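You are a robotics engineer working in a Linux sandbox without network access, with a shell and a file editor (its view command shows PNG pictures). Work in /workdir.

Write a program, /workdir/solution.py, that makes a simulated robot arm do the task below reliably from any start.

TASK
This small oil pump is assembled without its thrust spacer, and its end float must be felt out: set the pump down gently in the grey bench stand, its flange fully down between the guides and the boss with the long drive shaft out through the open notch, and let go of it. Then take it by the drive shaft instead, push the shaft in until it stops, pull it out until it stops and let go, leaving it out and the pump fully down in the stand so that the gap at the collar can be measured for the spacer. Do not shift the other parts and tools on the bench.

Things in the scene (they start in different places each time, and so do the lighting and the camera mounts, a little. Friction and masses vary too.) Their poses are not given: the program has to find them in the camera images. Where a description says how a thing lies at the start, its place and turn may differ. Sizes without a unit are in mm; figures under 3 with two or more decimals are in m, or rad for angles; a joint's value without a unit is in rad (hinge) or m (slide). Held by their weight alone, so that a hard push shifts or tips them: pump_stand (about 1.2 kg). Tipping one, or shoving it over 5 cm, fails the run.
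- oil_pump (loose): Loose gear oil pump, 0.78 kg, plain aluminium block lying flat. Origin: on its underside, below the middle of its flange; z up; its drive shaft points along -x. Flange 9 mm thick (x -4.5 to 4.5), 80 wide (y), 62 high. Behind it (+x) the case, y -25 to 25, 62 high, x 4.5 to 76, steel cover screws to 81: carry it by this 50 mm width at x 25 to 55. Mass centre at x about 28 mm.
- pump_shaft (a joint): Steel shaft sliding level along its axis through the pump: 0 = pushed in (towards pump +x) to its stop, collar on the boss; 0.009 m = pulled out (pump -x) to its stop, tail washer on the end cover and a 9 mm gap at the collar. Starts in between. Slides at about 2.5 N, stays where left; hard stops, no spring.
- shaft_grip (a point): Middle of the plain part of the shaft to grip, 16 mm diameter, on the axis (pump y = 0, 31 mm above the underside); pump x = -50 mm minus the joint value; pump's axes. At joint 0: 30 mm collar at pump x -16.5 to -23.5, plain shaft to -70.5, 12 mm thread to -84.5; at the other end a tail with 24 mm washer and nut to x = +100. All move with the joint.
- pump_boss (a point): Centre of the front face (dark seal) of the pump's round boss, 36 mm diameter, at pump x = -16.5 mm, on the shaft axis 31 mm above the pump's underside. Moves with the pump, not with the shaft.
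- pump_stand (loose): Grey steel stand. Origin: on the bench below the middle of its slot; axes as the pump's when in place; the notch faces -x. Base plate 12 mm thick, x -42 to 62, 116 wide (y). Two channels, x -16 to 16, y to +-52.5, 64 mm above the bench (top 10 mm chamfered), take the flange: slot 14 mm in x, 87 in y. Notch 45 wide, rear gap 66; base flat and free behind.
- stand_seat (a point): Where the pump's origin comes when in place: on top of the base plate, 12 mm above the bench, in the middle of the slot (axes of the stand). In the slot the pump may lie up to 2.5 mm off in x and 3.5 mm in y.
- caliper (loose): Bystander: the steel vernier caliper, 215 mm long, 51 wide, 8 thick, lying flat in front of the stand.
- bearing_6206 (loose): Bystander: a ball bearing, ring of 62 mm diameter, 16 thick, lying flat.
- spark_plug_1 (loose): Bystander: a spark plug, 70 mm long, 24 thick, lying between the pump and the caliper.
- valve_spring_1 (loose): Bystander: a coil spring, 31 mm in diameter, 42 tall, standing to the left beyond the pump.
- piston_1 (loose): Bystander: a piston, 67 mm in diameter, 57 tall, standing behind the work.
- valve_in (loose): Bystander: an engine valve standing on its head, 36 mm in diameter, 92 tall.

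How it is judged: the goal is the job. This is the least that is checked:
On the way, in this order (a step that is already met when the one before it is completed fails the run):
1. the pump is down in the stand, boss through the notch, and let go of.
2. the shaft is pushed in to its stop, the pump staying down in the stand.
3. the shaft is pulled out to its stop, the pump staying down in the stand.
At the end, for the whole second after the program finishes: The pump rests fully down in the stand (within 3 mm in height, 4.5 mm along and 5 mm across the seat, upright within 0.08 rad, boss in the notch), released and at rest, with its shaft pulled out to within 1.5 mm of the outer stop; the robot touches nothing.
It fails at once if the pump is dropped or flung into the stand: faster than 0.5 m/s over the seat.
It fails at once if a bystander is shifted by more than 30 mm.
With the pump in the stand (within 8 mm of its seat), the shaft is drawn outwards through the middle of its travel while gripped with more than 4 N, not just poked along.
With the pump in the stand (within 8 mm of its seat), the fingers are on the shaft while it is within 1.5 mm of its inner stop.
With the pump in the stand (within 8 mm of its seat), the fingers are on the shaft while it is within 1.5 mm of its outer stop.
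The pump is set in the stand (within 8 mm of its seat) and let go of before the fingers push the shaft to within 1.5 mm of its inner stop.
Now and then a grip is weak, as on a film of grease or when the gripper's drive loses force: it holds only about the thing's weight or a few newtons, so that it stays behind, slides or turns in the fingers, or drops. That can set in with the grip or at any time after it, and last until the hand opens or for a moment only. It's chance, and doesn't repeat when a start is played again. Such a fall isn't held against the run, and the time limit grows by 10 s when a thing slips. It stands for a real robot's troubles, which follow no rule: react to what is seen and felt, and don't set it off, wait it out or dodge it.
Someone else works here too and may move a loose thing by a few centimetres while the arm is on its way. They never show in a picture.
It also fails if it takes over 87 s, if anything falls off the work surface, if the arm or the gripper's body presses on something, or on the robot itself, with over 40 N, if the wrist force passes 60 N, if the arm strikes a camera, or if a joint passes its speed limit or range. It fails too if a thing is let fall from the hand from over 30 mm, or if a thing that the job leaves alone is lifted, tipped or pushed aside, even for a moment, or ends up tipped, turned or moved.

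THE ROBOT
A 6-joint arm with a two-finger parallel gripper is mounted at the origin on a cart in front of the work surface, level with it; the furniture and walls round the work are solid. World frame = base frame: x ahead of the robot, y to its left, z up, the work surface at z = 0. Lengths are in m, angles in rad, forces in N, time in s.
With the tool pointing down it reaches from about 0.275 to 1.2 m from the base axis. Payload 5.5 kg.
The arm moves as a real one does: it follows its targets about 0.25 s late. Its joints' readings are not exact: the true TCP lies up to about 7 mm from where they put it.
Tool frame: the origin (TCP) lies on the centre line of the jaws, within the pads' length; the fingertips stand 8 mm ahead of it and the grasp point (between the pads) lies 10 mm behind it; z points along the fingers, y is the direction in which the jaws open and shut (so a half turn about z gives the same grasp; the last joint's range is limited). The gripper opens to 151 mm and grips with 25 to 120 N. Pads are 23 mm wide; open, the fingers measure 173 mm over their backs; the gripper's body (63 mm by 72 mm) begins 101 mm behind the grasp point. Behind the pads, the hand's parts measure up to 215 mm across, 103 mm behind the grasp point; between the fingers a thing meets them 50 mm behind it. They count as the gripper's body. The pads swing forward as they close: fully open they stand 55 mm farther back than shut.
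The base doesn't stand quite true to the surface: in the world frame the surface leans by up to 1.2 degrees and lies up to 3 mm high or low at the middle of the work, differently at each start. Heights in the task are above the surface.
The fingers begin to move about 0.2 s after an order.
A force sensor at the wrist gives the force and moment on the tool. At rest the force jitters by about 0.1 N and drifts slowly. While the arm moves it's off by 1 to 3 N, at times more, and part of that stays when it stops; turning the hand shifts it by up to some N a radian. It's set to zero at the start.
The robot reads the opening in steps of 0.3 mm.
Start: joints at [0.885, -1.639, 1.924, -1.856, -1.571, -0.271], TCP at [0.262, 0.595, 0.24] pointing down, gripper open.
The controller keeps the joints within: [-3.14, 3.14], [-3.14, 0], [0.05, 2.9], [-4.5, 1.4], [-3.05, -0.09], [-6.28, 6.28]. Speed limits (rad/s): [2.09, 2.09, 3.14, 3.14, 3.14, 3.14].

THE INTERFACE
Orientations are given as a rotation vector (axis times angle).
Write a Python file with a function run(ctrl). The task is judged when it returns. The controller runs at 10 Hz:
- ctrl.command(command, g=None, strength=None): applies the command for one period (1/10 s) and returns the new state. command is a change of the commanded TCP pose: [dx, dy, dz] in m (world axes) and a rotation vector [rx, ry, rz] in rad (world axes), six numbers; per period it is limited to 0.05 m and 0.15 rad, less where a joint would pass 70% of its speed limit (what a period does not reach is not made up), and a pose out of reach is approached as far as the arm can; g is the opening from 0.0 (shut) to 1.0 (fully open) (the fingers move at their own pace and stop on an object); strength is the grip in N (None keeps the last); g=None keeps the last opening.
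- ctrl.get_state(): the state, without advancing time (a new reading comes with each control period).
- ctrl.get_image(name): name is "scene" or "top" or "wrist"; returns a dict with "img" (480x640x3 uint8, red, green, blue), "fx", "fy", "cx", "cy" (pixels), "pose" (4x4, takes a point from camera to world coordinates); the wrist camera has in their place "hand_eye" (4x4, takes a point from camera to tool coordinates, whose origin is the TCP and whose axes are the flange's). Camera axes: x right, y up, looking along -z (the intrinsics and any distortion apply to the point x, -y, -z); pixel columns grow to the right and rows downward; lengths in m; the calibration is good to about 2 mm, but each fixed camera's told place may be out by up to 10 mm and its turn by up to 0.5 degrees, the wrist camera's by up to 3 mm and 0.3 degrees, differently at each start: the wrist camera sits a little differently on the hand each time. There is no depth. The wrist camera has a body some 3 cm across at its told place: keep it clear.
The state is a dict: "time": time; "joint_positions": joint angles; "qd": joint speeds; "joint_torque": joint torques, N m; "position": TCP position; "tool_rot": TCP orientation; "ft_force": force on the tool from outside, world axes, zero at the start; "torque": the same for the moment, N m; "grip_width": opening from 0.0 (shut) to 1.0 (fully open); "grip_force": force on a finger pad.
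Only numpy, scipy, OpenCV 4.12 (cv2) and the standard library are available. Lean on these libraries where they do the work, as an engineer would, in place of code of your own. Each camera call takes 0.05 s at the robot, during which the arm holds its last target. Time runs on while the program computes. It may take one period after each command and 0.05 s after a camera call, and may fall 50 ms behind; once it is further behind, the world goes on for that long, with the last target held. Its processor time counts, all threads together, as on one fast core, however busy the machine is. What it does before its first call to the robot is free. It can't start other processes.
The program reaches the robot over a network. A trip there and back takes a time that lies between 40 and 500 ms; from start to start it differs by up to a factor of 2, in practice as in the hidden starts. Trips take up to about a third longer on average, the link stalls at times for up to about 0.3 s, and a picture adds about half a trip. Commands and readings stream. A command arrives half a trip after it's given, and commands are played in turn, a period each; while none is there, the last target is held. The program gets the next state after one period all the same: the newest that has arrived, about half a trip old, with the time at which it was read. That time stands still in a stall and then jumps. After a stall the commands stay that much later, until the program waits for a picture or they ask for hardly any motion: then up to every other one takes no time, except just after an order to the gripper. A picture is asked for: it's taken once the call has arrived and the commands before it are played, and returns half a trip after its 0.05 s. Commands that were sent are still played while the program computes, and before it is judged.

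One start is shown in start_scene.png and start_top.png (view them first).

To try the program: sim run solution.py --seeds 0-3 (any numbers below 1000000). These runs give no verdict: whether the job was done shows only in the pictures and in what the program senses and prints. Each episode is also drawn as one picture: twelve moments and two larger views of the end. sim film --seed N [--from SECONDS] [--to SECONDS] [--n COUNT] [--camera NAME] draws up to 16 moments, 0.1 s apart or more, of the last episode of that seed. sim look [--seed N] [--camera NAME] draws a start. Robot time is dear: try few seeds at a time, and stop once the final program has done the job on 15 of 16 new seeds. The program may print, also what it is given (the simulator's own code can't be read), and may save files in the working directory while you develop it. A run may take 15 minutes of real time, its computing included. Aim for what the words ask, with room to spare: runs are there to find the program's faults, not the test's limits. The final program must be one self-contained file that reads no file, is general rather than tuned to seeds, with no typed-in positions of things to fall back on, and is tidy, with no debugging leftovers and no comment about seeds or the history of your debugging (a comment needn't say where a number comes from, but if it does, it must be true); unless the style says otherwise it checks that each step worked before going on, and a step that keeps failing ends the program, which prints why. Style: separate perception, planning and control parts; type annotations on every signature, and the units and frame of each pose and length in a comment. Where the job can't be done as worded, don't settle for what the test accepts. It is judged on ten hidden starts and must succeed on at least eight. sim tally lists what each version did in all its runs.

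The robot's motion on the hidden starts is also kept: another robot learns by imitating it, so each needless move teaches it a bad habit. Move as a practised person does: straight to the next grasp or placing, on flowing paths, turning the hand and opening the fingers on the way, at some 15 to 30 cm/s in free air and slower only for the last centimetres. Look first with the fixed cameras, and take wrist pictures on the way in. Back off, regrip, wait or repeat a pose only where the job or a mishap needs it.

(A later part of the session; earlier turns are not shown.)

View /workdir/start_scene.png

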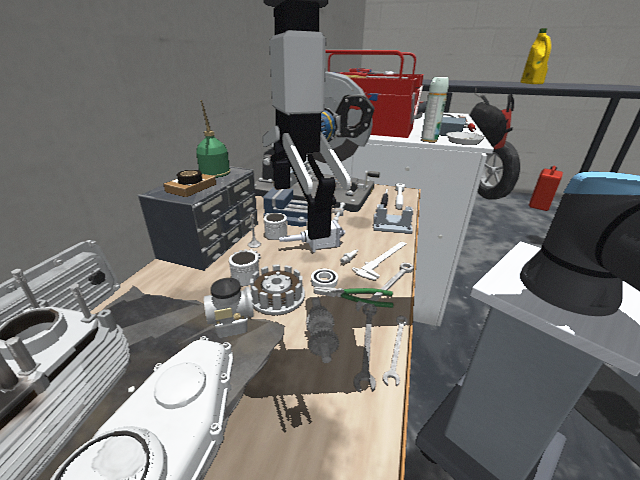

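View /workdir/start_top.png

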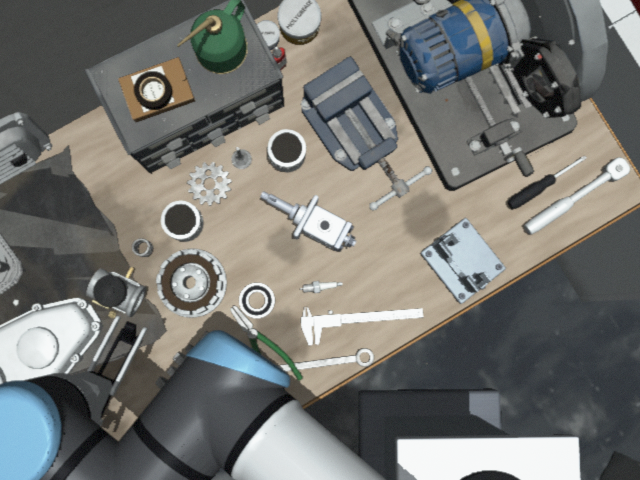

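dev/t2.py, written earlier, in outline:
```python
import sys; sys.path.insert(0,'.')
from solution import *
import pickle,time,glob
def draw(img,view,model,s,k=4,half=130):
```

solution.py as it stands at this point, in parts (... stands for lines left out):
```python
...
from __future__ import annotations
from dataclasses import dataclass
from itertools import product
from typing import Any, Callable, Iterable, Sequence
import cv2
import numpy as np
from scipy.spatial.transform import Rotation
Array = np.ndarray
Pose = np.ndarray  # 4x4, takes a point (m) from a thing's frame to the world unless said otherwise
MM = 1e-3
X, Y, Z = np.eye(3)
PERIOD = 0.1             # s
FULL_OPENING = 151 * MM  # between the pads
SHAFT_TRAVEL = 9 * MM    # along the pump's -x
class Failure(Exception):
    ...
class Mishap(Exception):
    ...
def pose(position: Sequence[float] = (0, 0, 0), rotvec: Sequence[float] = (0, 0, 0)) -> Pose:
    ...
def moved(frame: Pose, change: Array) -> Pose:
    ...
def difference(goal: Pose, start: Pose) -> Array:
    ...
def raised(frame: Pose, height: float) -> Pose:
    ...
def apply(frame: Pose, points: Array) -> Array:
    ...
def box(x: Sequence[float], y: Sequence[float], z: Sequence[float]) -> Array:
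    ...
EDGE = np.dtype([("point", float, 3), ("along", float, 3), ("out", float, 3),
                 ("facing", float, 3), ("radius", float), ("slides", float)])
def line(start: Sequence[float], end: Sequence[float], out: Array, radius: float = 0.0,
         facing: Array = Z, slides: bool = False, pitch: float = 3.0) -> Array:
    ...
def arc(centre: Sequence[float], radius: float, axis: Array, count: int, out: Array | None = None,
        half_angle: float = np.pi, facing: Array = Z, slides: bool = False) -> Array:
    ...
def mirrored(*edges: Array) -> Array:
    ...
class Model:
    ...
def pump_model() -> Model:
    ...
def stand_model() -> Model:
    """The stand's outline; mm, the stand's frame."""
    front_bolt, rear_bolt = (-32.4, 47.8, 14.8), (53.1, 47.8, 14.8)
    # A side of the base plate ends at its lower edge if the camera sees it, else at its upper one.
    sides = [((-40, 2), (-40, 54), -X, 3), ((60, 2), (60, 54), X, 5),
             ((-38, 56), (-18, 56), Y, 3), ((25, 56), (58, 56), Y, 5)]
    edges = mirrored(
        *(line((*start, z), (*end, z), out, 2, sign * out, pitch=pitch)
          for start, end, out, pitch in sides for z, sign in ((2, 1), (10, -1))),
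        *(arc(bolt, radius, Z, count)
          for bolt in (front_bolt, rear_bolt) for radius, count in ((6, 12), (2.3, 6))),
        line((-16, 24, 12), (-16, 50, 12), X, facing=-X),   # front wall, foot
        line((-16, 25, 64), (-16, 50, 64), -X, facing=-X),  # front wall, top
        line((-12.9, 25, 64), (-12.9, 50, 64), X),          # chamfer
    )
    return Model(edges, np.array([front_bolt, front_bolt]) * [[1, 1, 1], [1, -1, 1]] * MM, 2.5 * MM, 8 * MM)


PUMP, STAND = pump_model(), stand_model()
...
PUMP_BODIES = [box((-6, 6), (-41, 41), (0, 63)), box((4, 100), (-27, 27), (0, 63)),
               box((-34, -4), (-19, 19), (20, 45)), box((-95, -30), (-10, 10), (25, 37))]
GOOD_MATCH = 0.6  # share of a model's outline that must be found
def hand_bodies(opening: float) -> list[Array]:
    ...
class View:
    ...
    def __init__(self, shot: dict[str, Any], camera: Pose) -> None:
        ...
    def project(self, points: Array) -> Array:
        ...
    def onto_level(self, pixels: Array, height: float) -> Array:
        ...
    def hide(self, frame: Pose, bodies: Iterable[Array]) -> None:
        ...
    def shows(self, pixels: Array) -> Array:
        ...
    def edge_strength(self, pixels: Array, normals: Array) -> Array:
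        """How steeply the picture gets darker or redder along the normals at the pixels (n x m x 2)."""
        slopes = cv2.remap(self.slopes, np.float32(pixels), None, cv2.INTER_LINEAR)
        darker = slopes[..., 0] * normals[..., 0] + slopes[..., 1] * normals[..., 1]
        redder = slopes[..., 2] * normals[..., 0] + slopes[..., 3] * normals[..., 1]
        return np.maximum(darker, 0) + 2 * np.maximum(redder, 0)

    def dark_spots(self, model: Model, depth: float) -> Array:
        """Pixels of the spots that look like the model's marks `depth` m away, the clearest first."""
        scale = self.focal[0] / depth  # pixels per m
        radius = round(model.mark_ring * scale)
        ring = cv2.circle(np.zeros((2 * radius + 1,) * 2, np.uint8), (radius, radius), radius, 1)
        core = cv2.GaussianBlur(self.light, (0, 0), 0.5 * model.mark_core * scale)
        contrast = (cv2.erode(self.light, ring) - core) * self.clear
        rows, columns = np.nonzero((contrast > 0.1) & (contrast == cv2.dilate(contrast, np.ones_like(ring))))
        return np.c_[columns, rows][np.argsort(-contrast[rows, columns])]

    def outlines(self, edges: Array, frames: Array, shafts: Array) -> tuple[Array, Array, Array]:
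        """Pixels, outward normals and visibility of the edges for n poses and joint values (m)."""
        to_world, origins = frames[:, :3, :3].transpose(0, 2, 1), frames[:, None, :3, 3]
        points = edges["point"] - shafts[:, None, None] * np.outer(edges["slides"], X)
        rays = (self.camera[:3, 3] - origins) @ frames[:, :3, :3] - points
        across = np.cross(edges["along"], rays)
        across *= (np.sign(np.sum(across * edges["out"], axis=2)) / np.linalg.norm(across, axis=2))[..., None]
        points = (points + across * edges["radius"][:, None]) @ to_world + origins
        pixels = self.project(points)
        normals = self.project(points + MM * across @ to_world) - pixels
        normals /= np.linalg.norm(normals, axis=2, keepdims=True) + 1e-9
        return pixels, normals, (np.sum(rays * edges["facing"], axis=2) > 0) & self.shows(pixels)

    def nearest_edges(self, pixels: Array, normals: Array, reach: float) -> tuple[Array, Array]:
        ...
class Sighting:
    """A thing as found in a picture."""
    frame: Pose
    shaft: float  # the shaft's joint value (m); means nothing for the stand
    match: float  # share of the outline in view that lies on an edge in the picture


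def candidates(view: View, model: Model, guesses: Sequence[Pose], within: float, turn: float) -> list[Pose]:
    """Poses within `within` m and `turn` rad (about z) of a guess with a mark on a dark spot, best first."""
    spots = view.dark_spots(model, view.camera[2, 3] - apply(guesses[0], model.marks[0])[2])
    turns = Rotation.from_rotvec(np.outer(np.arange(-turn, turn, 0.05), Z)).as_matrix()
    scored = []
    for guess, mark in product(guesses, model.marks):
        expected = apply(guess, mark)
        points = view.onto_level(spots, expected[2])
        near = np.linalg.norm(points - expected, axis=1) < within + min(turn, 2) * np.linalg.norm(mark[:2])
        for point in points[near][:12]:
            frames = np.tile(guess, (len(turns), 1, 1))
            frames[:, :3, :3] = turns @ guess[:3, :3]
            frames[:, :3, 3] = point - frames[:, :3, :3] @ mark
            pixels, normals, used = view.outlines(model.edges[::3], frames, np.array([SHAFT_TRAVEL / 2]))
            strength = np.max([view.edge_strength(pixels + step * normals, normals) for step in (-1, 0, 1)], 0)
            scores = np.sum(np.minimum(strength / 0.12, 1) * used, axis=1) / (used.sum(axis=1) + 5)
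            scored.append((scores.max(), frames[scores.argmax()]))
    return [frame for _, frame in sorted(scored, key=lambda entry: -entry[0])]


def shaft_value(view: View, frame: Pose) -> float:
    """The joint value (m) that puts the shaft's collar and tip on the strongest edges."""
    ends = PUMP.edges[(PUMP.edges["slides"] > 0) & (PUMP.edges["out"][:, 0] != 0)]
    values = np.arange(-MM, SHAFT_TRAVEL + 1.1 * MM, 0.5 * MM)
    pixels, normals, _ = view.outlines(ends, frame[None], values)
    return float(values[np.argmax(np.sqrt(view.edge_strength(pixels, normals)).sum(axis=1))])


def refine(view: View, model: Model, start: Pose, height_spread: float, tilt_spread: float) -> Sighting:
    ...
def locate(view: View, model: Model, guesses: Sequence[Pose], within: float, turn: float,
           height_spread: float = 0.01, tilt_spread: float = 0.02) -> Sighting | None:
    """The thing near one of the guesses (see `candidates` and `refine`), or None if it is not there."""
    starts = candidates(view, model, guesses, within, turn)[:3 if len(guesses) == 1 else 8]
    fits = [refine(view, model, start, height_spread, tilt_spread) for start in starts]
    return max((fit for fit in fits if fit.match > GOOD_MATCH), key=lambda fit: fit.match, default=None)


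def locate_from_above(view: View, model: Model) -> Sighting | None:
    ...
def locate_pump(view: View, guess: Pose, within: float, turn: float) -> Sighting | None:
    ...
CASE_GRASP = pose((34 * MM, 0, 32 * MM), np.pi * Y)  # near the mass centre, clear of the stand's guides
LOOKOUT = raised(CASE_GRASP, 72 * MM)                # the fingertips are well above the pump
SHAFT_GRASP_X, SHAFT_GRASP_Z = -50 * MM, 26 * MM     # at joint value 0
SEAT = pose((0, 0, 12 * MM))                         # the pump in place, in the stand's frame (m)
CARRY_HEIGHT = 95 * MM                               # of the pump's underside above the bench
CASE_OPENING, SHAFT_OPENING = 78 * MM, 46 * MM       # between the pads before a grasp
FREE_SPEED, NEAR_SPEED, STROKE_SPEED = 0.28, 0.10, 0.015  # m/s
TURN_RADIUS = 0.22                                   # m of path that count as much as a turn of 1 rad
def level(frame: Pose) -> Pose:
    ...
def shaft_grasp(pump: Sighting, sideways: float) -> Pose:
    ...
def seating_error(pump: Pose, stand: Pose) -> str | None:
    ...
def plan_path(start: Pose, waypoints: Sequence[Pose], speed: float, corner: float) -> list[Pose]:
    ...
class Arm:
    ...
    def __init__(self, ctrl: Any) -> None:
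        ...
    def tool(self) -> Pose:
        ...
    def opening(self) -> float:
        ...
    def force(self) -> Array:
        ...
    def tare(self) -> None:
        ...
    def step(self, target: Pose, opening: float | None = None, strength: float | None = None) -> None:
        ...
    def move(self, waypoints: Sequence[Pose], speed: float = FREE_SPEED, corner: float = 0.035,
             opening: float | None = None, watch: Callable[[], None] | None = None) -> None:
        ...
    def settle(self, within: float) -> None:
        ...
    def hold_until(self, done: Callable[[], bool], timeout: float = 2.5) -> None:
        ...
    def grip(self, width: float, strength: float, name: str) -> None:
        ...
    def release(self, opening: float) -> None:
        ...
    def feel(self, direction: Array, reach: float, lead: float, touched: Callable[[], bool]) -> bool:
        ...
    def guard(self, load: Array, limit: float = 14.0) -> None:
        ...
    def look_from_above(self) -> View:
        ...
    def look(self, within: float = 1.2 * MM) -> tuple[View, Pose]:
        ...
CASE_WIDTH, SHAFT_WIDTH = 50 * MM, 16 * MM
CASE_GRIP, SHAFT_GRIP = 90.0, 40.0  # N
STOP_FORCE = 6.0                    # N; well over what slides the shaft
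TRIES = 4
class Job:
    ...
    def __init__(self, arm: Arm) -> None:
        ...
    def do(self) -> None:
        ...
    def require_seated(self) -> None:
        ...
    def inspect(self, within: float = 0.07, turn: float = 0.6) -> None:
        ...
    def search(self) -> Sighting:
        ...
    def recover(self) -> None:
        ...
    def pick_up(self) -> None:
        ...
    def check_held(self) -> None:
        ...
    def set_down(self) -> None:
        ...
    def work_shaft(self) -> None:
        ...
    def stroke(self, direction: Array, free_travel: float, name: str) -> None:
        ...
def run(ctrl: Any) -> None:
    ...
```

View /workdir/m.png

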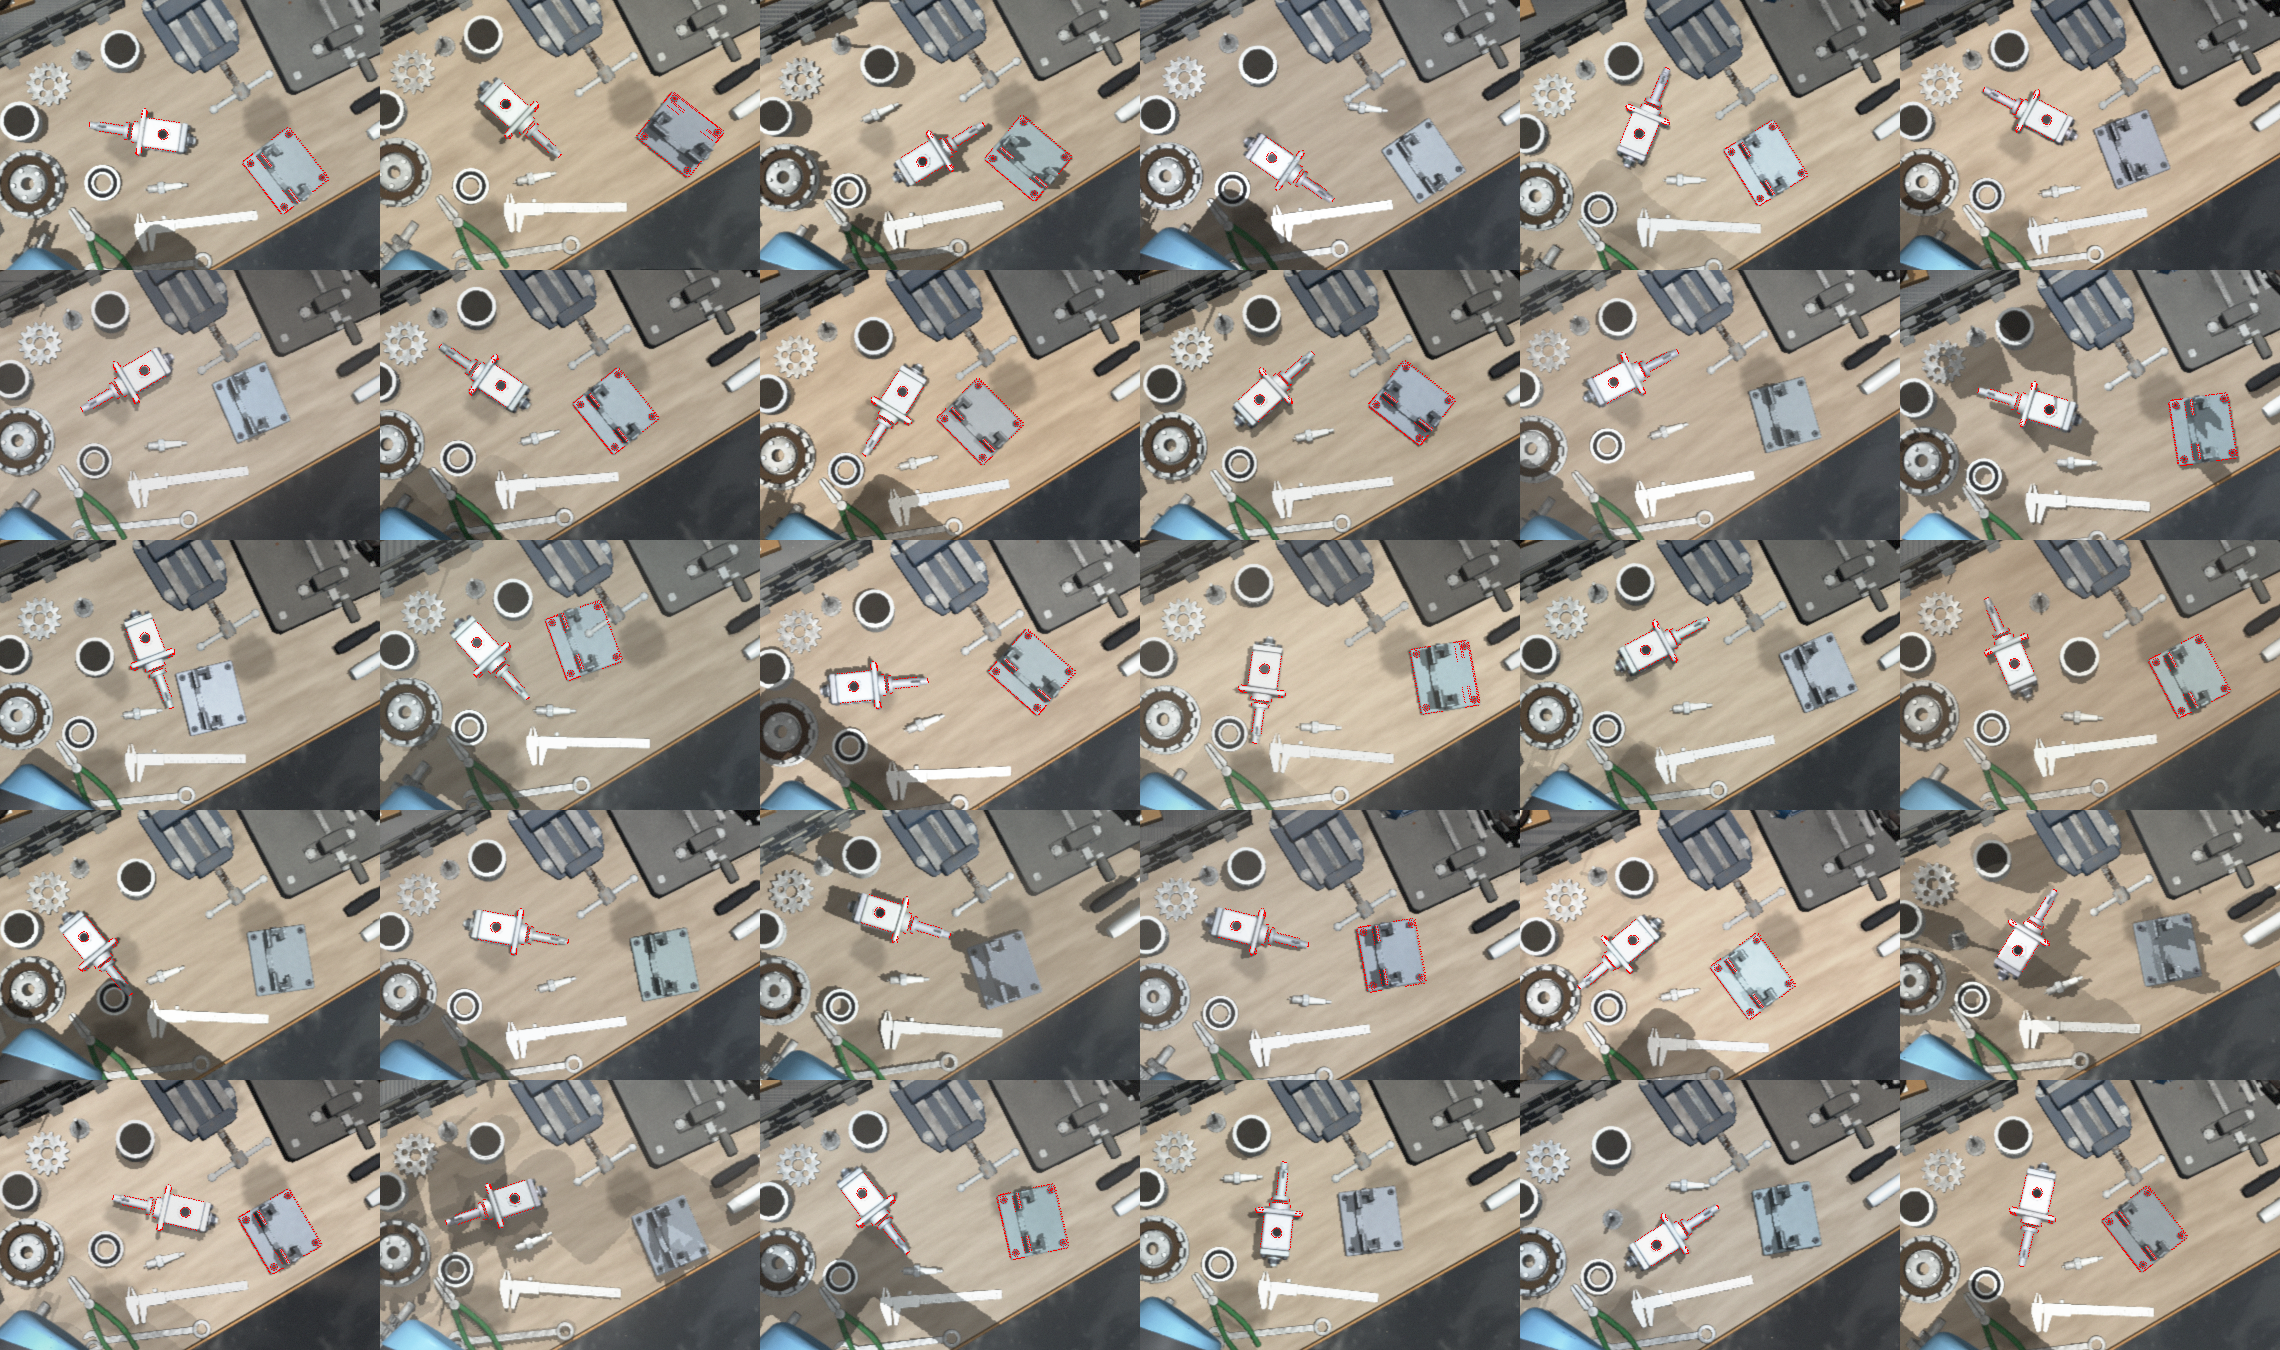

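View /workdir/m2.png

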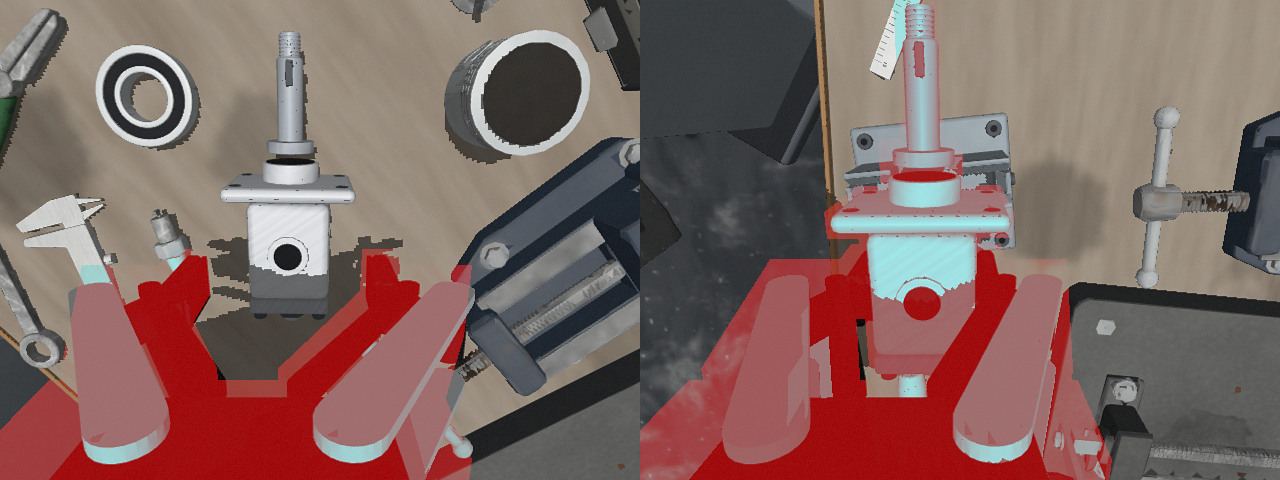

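```bash
cd /workdir; cat > dev/t3.py <<'E'
import sys; sys.path.insert(0,'dev')
from t2 import *
d=pickle.load(open('data/p2.pkl','rb')); out=[]
for i in (2,4,6,13,18,22,26,28):
    sh=dict(d['top']); sh['img']=cv2.imread(f'pics/look_{i}.png')[...,::-1]; v=View(sh,np.array(sh['pose']))
    r=max([refine(v,STAND,f,.0005,.002) for f in candidates(v,STAND,[pose((.5,.3,0))],1,np.pi)[:6]],key=lambda s:s.match)
    out.append(draw(sh['img'],v,STAND,r,5,56))
cv2.imwrite('m.png',np.vstack([np.hstack(out[:4]),np.hstack(out[4:])]))
E
python3 dev/t3.py
```

View /workdir/m.png

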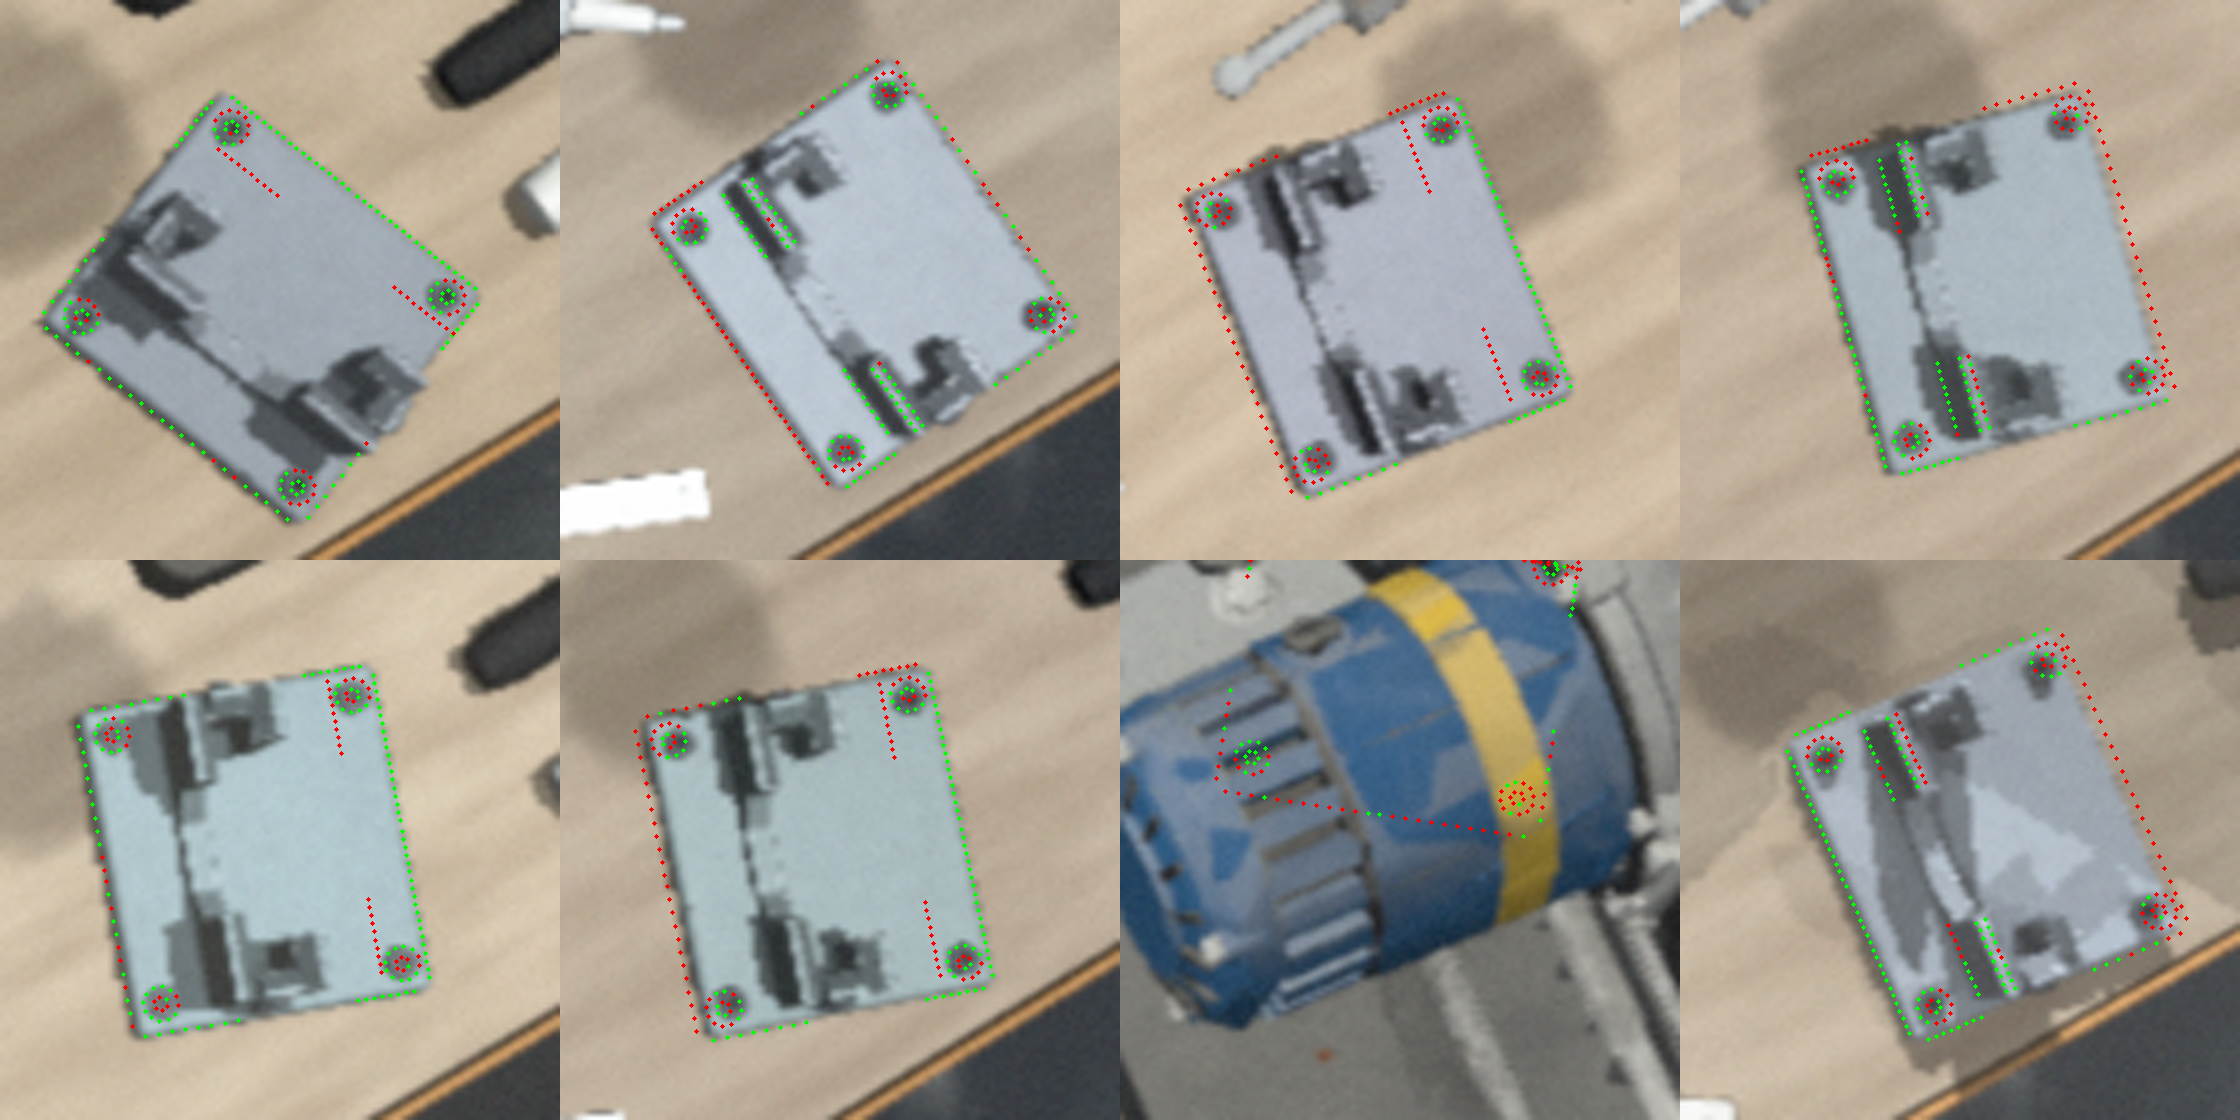

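```bash
cd /workdir; python3 - <<'E'
s=open('solution.py').read()
a=s.index("    def dark_spots("); b=s.index("    def outlines(")
s=s[:a]+'''    def dark_spots(self, model: Model, depth: float) -> tuple[Array, Array]:
        """Pixels of spots like the model's marks `depth` m away, and a map of how clear the nearest is."""
        scale = self.focal[0] / depth  # pixels per m
        radius = round(model.mark_ring * scale)
        ring = cv2.circle(np.zeros((2 * radius + 1,) * 2, np.uint8), (radius, radius), radius, 1)
        core = cv2.GaussianBlur(self.light, (0, 0), 0.5 * model.mark_core * scale)
        contrast = (cv2.erode(self.light, ring) - core) * self.clear
        nearby = cv2.dilate(contrast, np.ones_like(ring))
        return np.argwhere((contrast > 0.1) & (contrast == nearby))[:, ::-1], np.maximum(nearby, 0)

'''+s[b:]
a=s.index("def candidates("); b=s.index("def shaft_value(")
s=s[:a]+'''def candidates(view: View, model: Model, guesses: Sequence[Pose], within: float, turn: float,
               count: int) -> list[Pose]:
    """The `count` likeliest distinct poses within `within` m and `turn` rad (about z) of a guess."""
    spots, clearness = view.dark_spots(model, view.camera[2, 3] - apply(guesses[0], model.marks[0])[2])
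    turns = Rotation.from_rotvec(np.outer(np.arange(-turn, turn, 0.04), Z)).as_matrix()
    groups = []
    for guess, mark in product(guesses, model.marks):  # every way of putting a mark on a spot
        frames = np.tile(guess, (len(spots), len(turns), 1, 1))
        frames[..., :3, :3] = turns @ guess[:3, :3]
        frames[..., :3, 3] = view.onto_level(spots, apply(guess, mark)[2])[:, None] - frames[..., :3, :3] @ mark
        groups.append(frames[np.linalg.norm(frames[..., :2, 3] - guess[:2, 3], axis=2) < within])
    frames = np.concatenate(groups)
    if len(frames) == 0:
        return []

    # Keep those whose other marks lie on spots too, then rank them by their outline.
    marks = view.project(model.marks @ frames[:, :3, :3].transpose(0, 2, 1) + frames[:, None, :3, 3])
    columns, rows = np.clip(np.rint(marks).astype(int), 0, np.array(clearness.shape[::-1]) - 1).T
    frames = frames[np.argsort(-np.sqrt(clearness[rows, columns]).sum(axis=0))[:1200 + 100 * len(guesses)]]
    pixels, normals, used = view.outlines(model.edges[::3], frames, np.array([SHAFT_TRAVEL / 2]))
    strength = np.max([view.edge_strength(pixels + step * normals, normals) for step in (-1, 0, 1)], axis=0)
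    scores = np.sum(np.minimum(strength / 0.1, 1) * used, axis=1) / (used.sum(axis=1) + 5)
    frames, best = frames[np.argsort(-scores)], []
    while len(frames) and len(best) < count:
        best.append(frames[0])
        frames = frames[np.linalg.norm((frames - frames[0])[:, :3] * [0.1, 0.1, 0.1, 1], axis=(1, 2)) > 0.012]
    return best


'''+s[b:]
s=s.replace("candidates(view, model, guesses, within, turn)[:3 if len(guesses) == 1 else 8]","candidates(view, model, guesses, within, turn, count=3 + len(guesses) // 10)")
s=s.replace('''        line((-12.9, 25, 64), (-12.9, 50, 64), X),          # chamfer
    )
    return Model(edges, np.array([front_bolt, front_bolt]) * [[1, 1, 1], [1, -1, 1]] * MM, 2.5 * MM, 8 * MM)''','''        line((-12.9, 25, 64), (-12.9, 50, 64), X),          # chamfer
        line((16, 34, 12), (16, 50, 12), -X, facing=X, pitch=2),  # rear wall, foot
        line((16, 34, 64), (16, 50, 64), X, facing=X, pitch=2),   # rear wall, top
    )
    marks = np.array([(x, side * y, z) for x, y, z in (front_bolt, rear_bolt) for side in (1, -1)])
    return Model(edges, marks * MM, 2.5 * MM, 8 * MM)''')
open('solution.py','w').write(s)
E
for s in $(seq 30 65); do sim look --seed $s --camera top; done | tail -1
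cat > dev/t3.py <<'E'
import sys; sys.path.insert(0,'dev')
from t2 import *
d=pickle.load(open('data/p2.pkl','rb')); out=[]
for seed,i in enumerate(list(range(1,7))+list(range(9,69))):
    sh=dict(d['top']); sh['img']=cv2.imread(f'pics/look_{i}.png')[...,::-1]; t=time.time(); v=View(sh,np.array(sh['pose'])); o=''
    for M in (PUMP,STAND):
        r=sorted([refine(v,M,f,.05,.002) for f in candidates(v,M,[pose((.5,.3,0))],1,np.pi,3)],key=lambda s:-s.match)
        o+=' | '+' '.join(f'{s.match:.2f}@{np.degrees(np.arctan2(s.frame[1,0],s.frame[0,0])):4.0f}' for s in r)+f' z{r[0].frame[2,3]*1e3:4.0f}'
    print(seed,round(time.time()-t,2),o)
E
OMP_NUM_THREADS=1 python3 dev/t3.py
```

```text
picture: /workdir/pics/look_68.png
0 0.15  | 0.89@ -99 0.38@-119 0.37@ 175 z -25 | 0.81@ -53 0.81@ -53 0.60@ 127 z -19
1 0.15  | 0.82@  47 0.82@  47 0.44@-150 z  -8 | 0.77@ -39 0.63@ 141 0.37@ 151 z -19
2 0.16  | 0.85@ 122 0.43@-180 0.41@-154 z -32 | 0.81@ -41 0.81@ -41 0.61@ 139 z -38
3 0.15  | 0.88@  55 0.52@-150 0.37@ -42 z -41 | 0.75@ -56 0.75@ -56 0.66@ 124 z -43
4 0.16  | 0.93@ 158 0.55@-122 0.35@-120 z  -6 | 0.79@ -59 0.58@ 121 0.29@-108 z -19
5 0.15  | 0.93@-118 0.93@-118 0.93@-118 z -54 | 0.81@ -69 0.81@ -69 0.64@ 111 z -51
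6 0.13  | 0.88@ -59 0.88@ -59 0.88@ -59 z -36 | 0.72@ -67 0.67@ 113 0.34@ 151 z -43
7 0.16  | 0.92@-125 0.92@-125 0.34@-115 z  -3 | 0.81@ -52 0.62@ 128 0.34@  64 z -22
8 0.16  | 0.87@ -32 0.39@ -25 0.38@  67 z -20 | 0.81@ -45 0.59@ 135 0.37@ -92 z -40
9 0.15  | 0.92@ 133 0.92@ 133 0.60@ -63 z -49 | 0.79@ -38 0.62@ 142 0.32@  76 z -40
10 0.16  | 0.82@ 117 0.82@ 117 0.82@ 117 z -64 | 0.72@ -75 0.62@ 105 0.34@ 152 z -58
11 0.15  | 0.86@-106 0.86@-106 0.46@-151 z -25 | 0.82@ -82 0.81@ -82 0.63@  98 z -17
12 0.14  | 0.86@  21 0.86@  21 0.86@  21 z -28 | 0.77@ -77 0.76@ -77 0.64@ 103 z -47
13 0.13  | 0.91@  43 0.91@  43 0.43@-133 z -12 | 0.77@ -70 0.66@ 110 0.66@ 110 z -14
14 0.16  | 0.82@  96 0.82@  96 0.45@-149 z  -2 | 0.81@ -42 0.81@ -42 0.64@ 138 z -21
15 0.15  | 0.85@  -8 0.85@  -8 0.34@ -20 z -17 | 0.74@ -81 0.74@ -81 0.63@ 100 z -16
16 0.14  | 0.93@ 118 0.93@ 118 0.35@ -43 z -51 | 0.80@ -67 0.79@ -67 0.64@ 113 z -47
17 0.15  | 0.85@-157 0.85@-157 0.85@-157 z -19 | 0.76@ -63 0.64@ 117 0.33@-112 z -16
18 0.14  | 0.87@  39 0.87@  39 0.44@-133 z -32 | 0.77@ -82 0.77@ -82 0.63@  98 z -44
19 0.16  | 0.89@  79 0.89@  79 0.33@ -14 z -47 | 0.73@ -79 0.69@ 101 0.31@  77 z -53
20 0.16  | 0.80@  73 0.80@  73 0.34@-105 z -20 | 0.67@ -72 0.53@ 108 0.40@ -77 z -30
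21 0.16  | 0.88@  76 0.88@  76 0.33@-115 z -55 | 0.80@ -80 0.80@ -80 0.64@ 100 z -49
22 0.16  | 0.85@ -50 0.85@ -50 0.41@ -44 z -27 | 0.82@ -54 0.58@ 126 0.27@ -11 z -42
23 0.17  | 0.83@ 149 0.40@ 177 0.38@-124 z   3 | 0.69@ -79 0.61@ 101 0.31@ 143 z -40
24 0.15  | 0.89@-103 0.46@ 179 0.35@  63 z  -9 | 0.76@ -60 0.76@ -60 0.67@ 120 z -23
25 0.16  | 0.86@ -71 0.85@ -71 0.42@ -85 z -52 | 0.70@ -67 0.63@ 113 0.31@ 132 z -48
26 0.18  | 0.89@  38 0.47@-134 0.42@-119 z -26 | 0.82@ -78 0.82@ -78 0.66@ 102 z -42
27 0.18  | 0.88@ 174 0.88@ 174 0.88@ 174 z -39 | 0.77@ -83 0.77@ -83 0.59@  97 z -53
28 0.17  | 0.85@ 123 0.43@-179 0.33@  64 z   5 | 0.76@ -80 0.76@ -80 0.63@ 100 z -27
29 0.14  | 0.88@ -13 0.88@ -13 0.88@ -13 z -35 | 0.80@ -52 0.80@ -53 0.60@ 127 z -35
30 0.16  | 0.78@ -28 0.38@-135 0.37@ 174 z -24 | 0.70@ -57 0.70@ -57 0.61@ 123 z -42
31 0.17  | 0.89@  57 0.49@ 178 0.41@-155 z -48 | 0.75@ -54 0.65@ 126 0.27@-105 z -53
32 0.16  | 0.87@  -2 0.87@  -2 0.37@-119 z -28 | 0.77@ -68 0.77@ -68 0.62@ 112 z -44
33 0.17  | 0.85@  59 0.85@  59 0.85@  59 z  -8 | 0.70@ -63 0.62@ 116 0.30@  53 z -27
34 0.16  | 0.85@ 140 0.85@ 140 0.84@ 140 z  -6 | 0.74@ -44 0.74@ -44 0.62@ 136 z -24
35 0.15  | 0.89@ 112 0.89@ 112 0.30@-116 z -29 | 0.79@ -40 0.56@ 140 0.35@ 135 z -26
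36 0.17  | 0.89@ -31 0.88@ -31 0.33@-119 z -26 | 0.79@ -64 0.79@ -64 0.62@ 116 z -29
37 0.17  | 0.92@ -99 0.92@ -99 0.92@ -99 z -40 | 0.82@ -52 0.65@ 128 0.36@ 150 z -45
38 0.19  | 0.93@-112 0.43@ 179 0.35@-156 z -31 | 0.79@ -54 0.62@ 126 0.36@ 112 z -14
39 0.17  | 0.90@ 119 0.90@ 119 0.90@ 119 z -37 | 0.72@ -68 0.72@ -68 0.64@ 112 z -36
40 0.17  | 0.93@-105 0.44@ 177 0.37@  64 z -19 | 0.73@ -82 0.64@  98 0.64@  98 z -12
41 0.15  | 0.87@  45 0.87@  45 0.87@  45 z -33 | 0.81@ -47 0.81@ -47 0.59@ 133 z -32
42 0.15  | 0.89@ -51 0.46@ 178 0.32@-157 z -32 | 0.77@ -40 0.63@ 140 0.31@ -94 z -28
43 0.14  | 0.93@ -80 0.93@ -80 0.43@ 108 z -24 | 0.82@ -63 0.82@ -63 0.63@ 117 z -37
44 0.15  | 0.84@  -6 0.47@ 165 0.40@-155 z -32 | 0.77@ -78 0.77@ -78 0.61@ 101 z -21
45 0.16  | 0.75@  71 0.55@-122 0.48@-122 z  -3 | 0.72@ -37 0.71@ -37 0.57@ 143 z -28
46 0.15  | 0.86@  12 0.86@  12 0.44@-168 z -18 | 0.73@ -77 0.72@ -77 0.66@ 103 z -27
47 0.16  | 0.91@  15 0.91@  15 0.91@  15 z  -8 | 0.72@ -77 0.63@ 103 0.39@  61 z  -8
48 0.17  | 0.84@  51 0.84@  51 0.35@ -42 z -36 | 0.76@ -40 0.76@ -40 0.61@ 140 z -50
49 0.15  | 0.92@ -93 0.92@ -93 0.36@ -45 z -28 | 0.81@ -56 0.66@ 124 0.66@ 124 z -38
50 0.16  | 0.88@ -86 0.46@ 178 0.39@-156 z -40 | 0.81@ -39 0.81@ -39 0.61@ 141 z -43
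51 0.19  | 0.88@ -19 0.56@-147 0.54@-147 z -23 | 0.84@ -58 0.84@ -58 0.64@ 122 z -37
52 0.16  | 0.80@  80 0.80@  80 0.44@-149 z -25 | 0.73@ -82 0.72@ -82 0.57@  98 z -23
53 0.17  | 0.85@  83 0.85@  83 0.64@ -62 z -23 | 0.68@ -60 0.61@ 120 0.33@-115 z -25
54 0.17  | 0.90@ 139 0.55@-138 0.52@-123 z -30 | 0.81@ -78 0.81@ -78 0.64@ 102 z -54
55 0.19  | 0.85@-174 0.85@-174 0.85@-174 z -22 | 0.67@ -71 0.63@ 109 0.29@ 141 z -42
56 0.15  | 0.85@ 174 0.40@ 177 0.40@-154 z -22 | 0.72@ -78 0.72@ -78 0.62@ 102 z -47
57 0.15  | 0.93@ -88 0.93@ -88 0.93@ -88 z -39 | 0.81@ -48 0.81@ -48 0.61@ 132 z -33
58 0.15  | 0.91@ -83 0.91@ -83 0.51@-145 z -29 | 0.75@ -59 0.75@ -59 0.64@ 121 z -46
59 0.16  | 0.87@-153 0.44@-180 0.41@ -17 z -23 | 0.79@ -65 0.79@ -65 0.65@ 115 z -58
60 0.15  | 0.88@-179 0.88@-179 0.88@-179 z   9 | 0.77@ -38 0.76@ -38 0.61@ 142 z  -6
61 0.17  | 0.86@  44 0.86@  44 0.85@  44 z -21 | 0.80@ -50 0.63@ 130 0.28@-112 z -29
62 0.16  | 0.89@-148 0.88@-148 0.47@-150 z -12 | 0.79@ -71 0.78@ -71 0.63@ 109 z -25
63 0.14  | 0.87@  53 0.87@  53 0.43@ -38 z -48 | 0.78@ -60 0.78@ -60 0.65@ 120 z -48
64 0.16  | 0.89@ -51 0.89@ -51 0.35@  65 z -26 | 0.75@ -49 0.63@ 131 0.39@-115 z -35
65 0.16  | 0.87@  44 0.34@-179 0.29@ -84 z -28 | 0.72@ -72 0.72@ -72 0.56@ 108 z -31
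```

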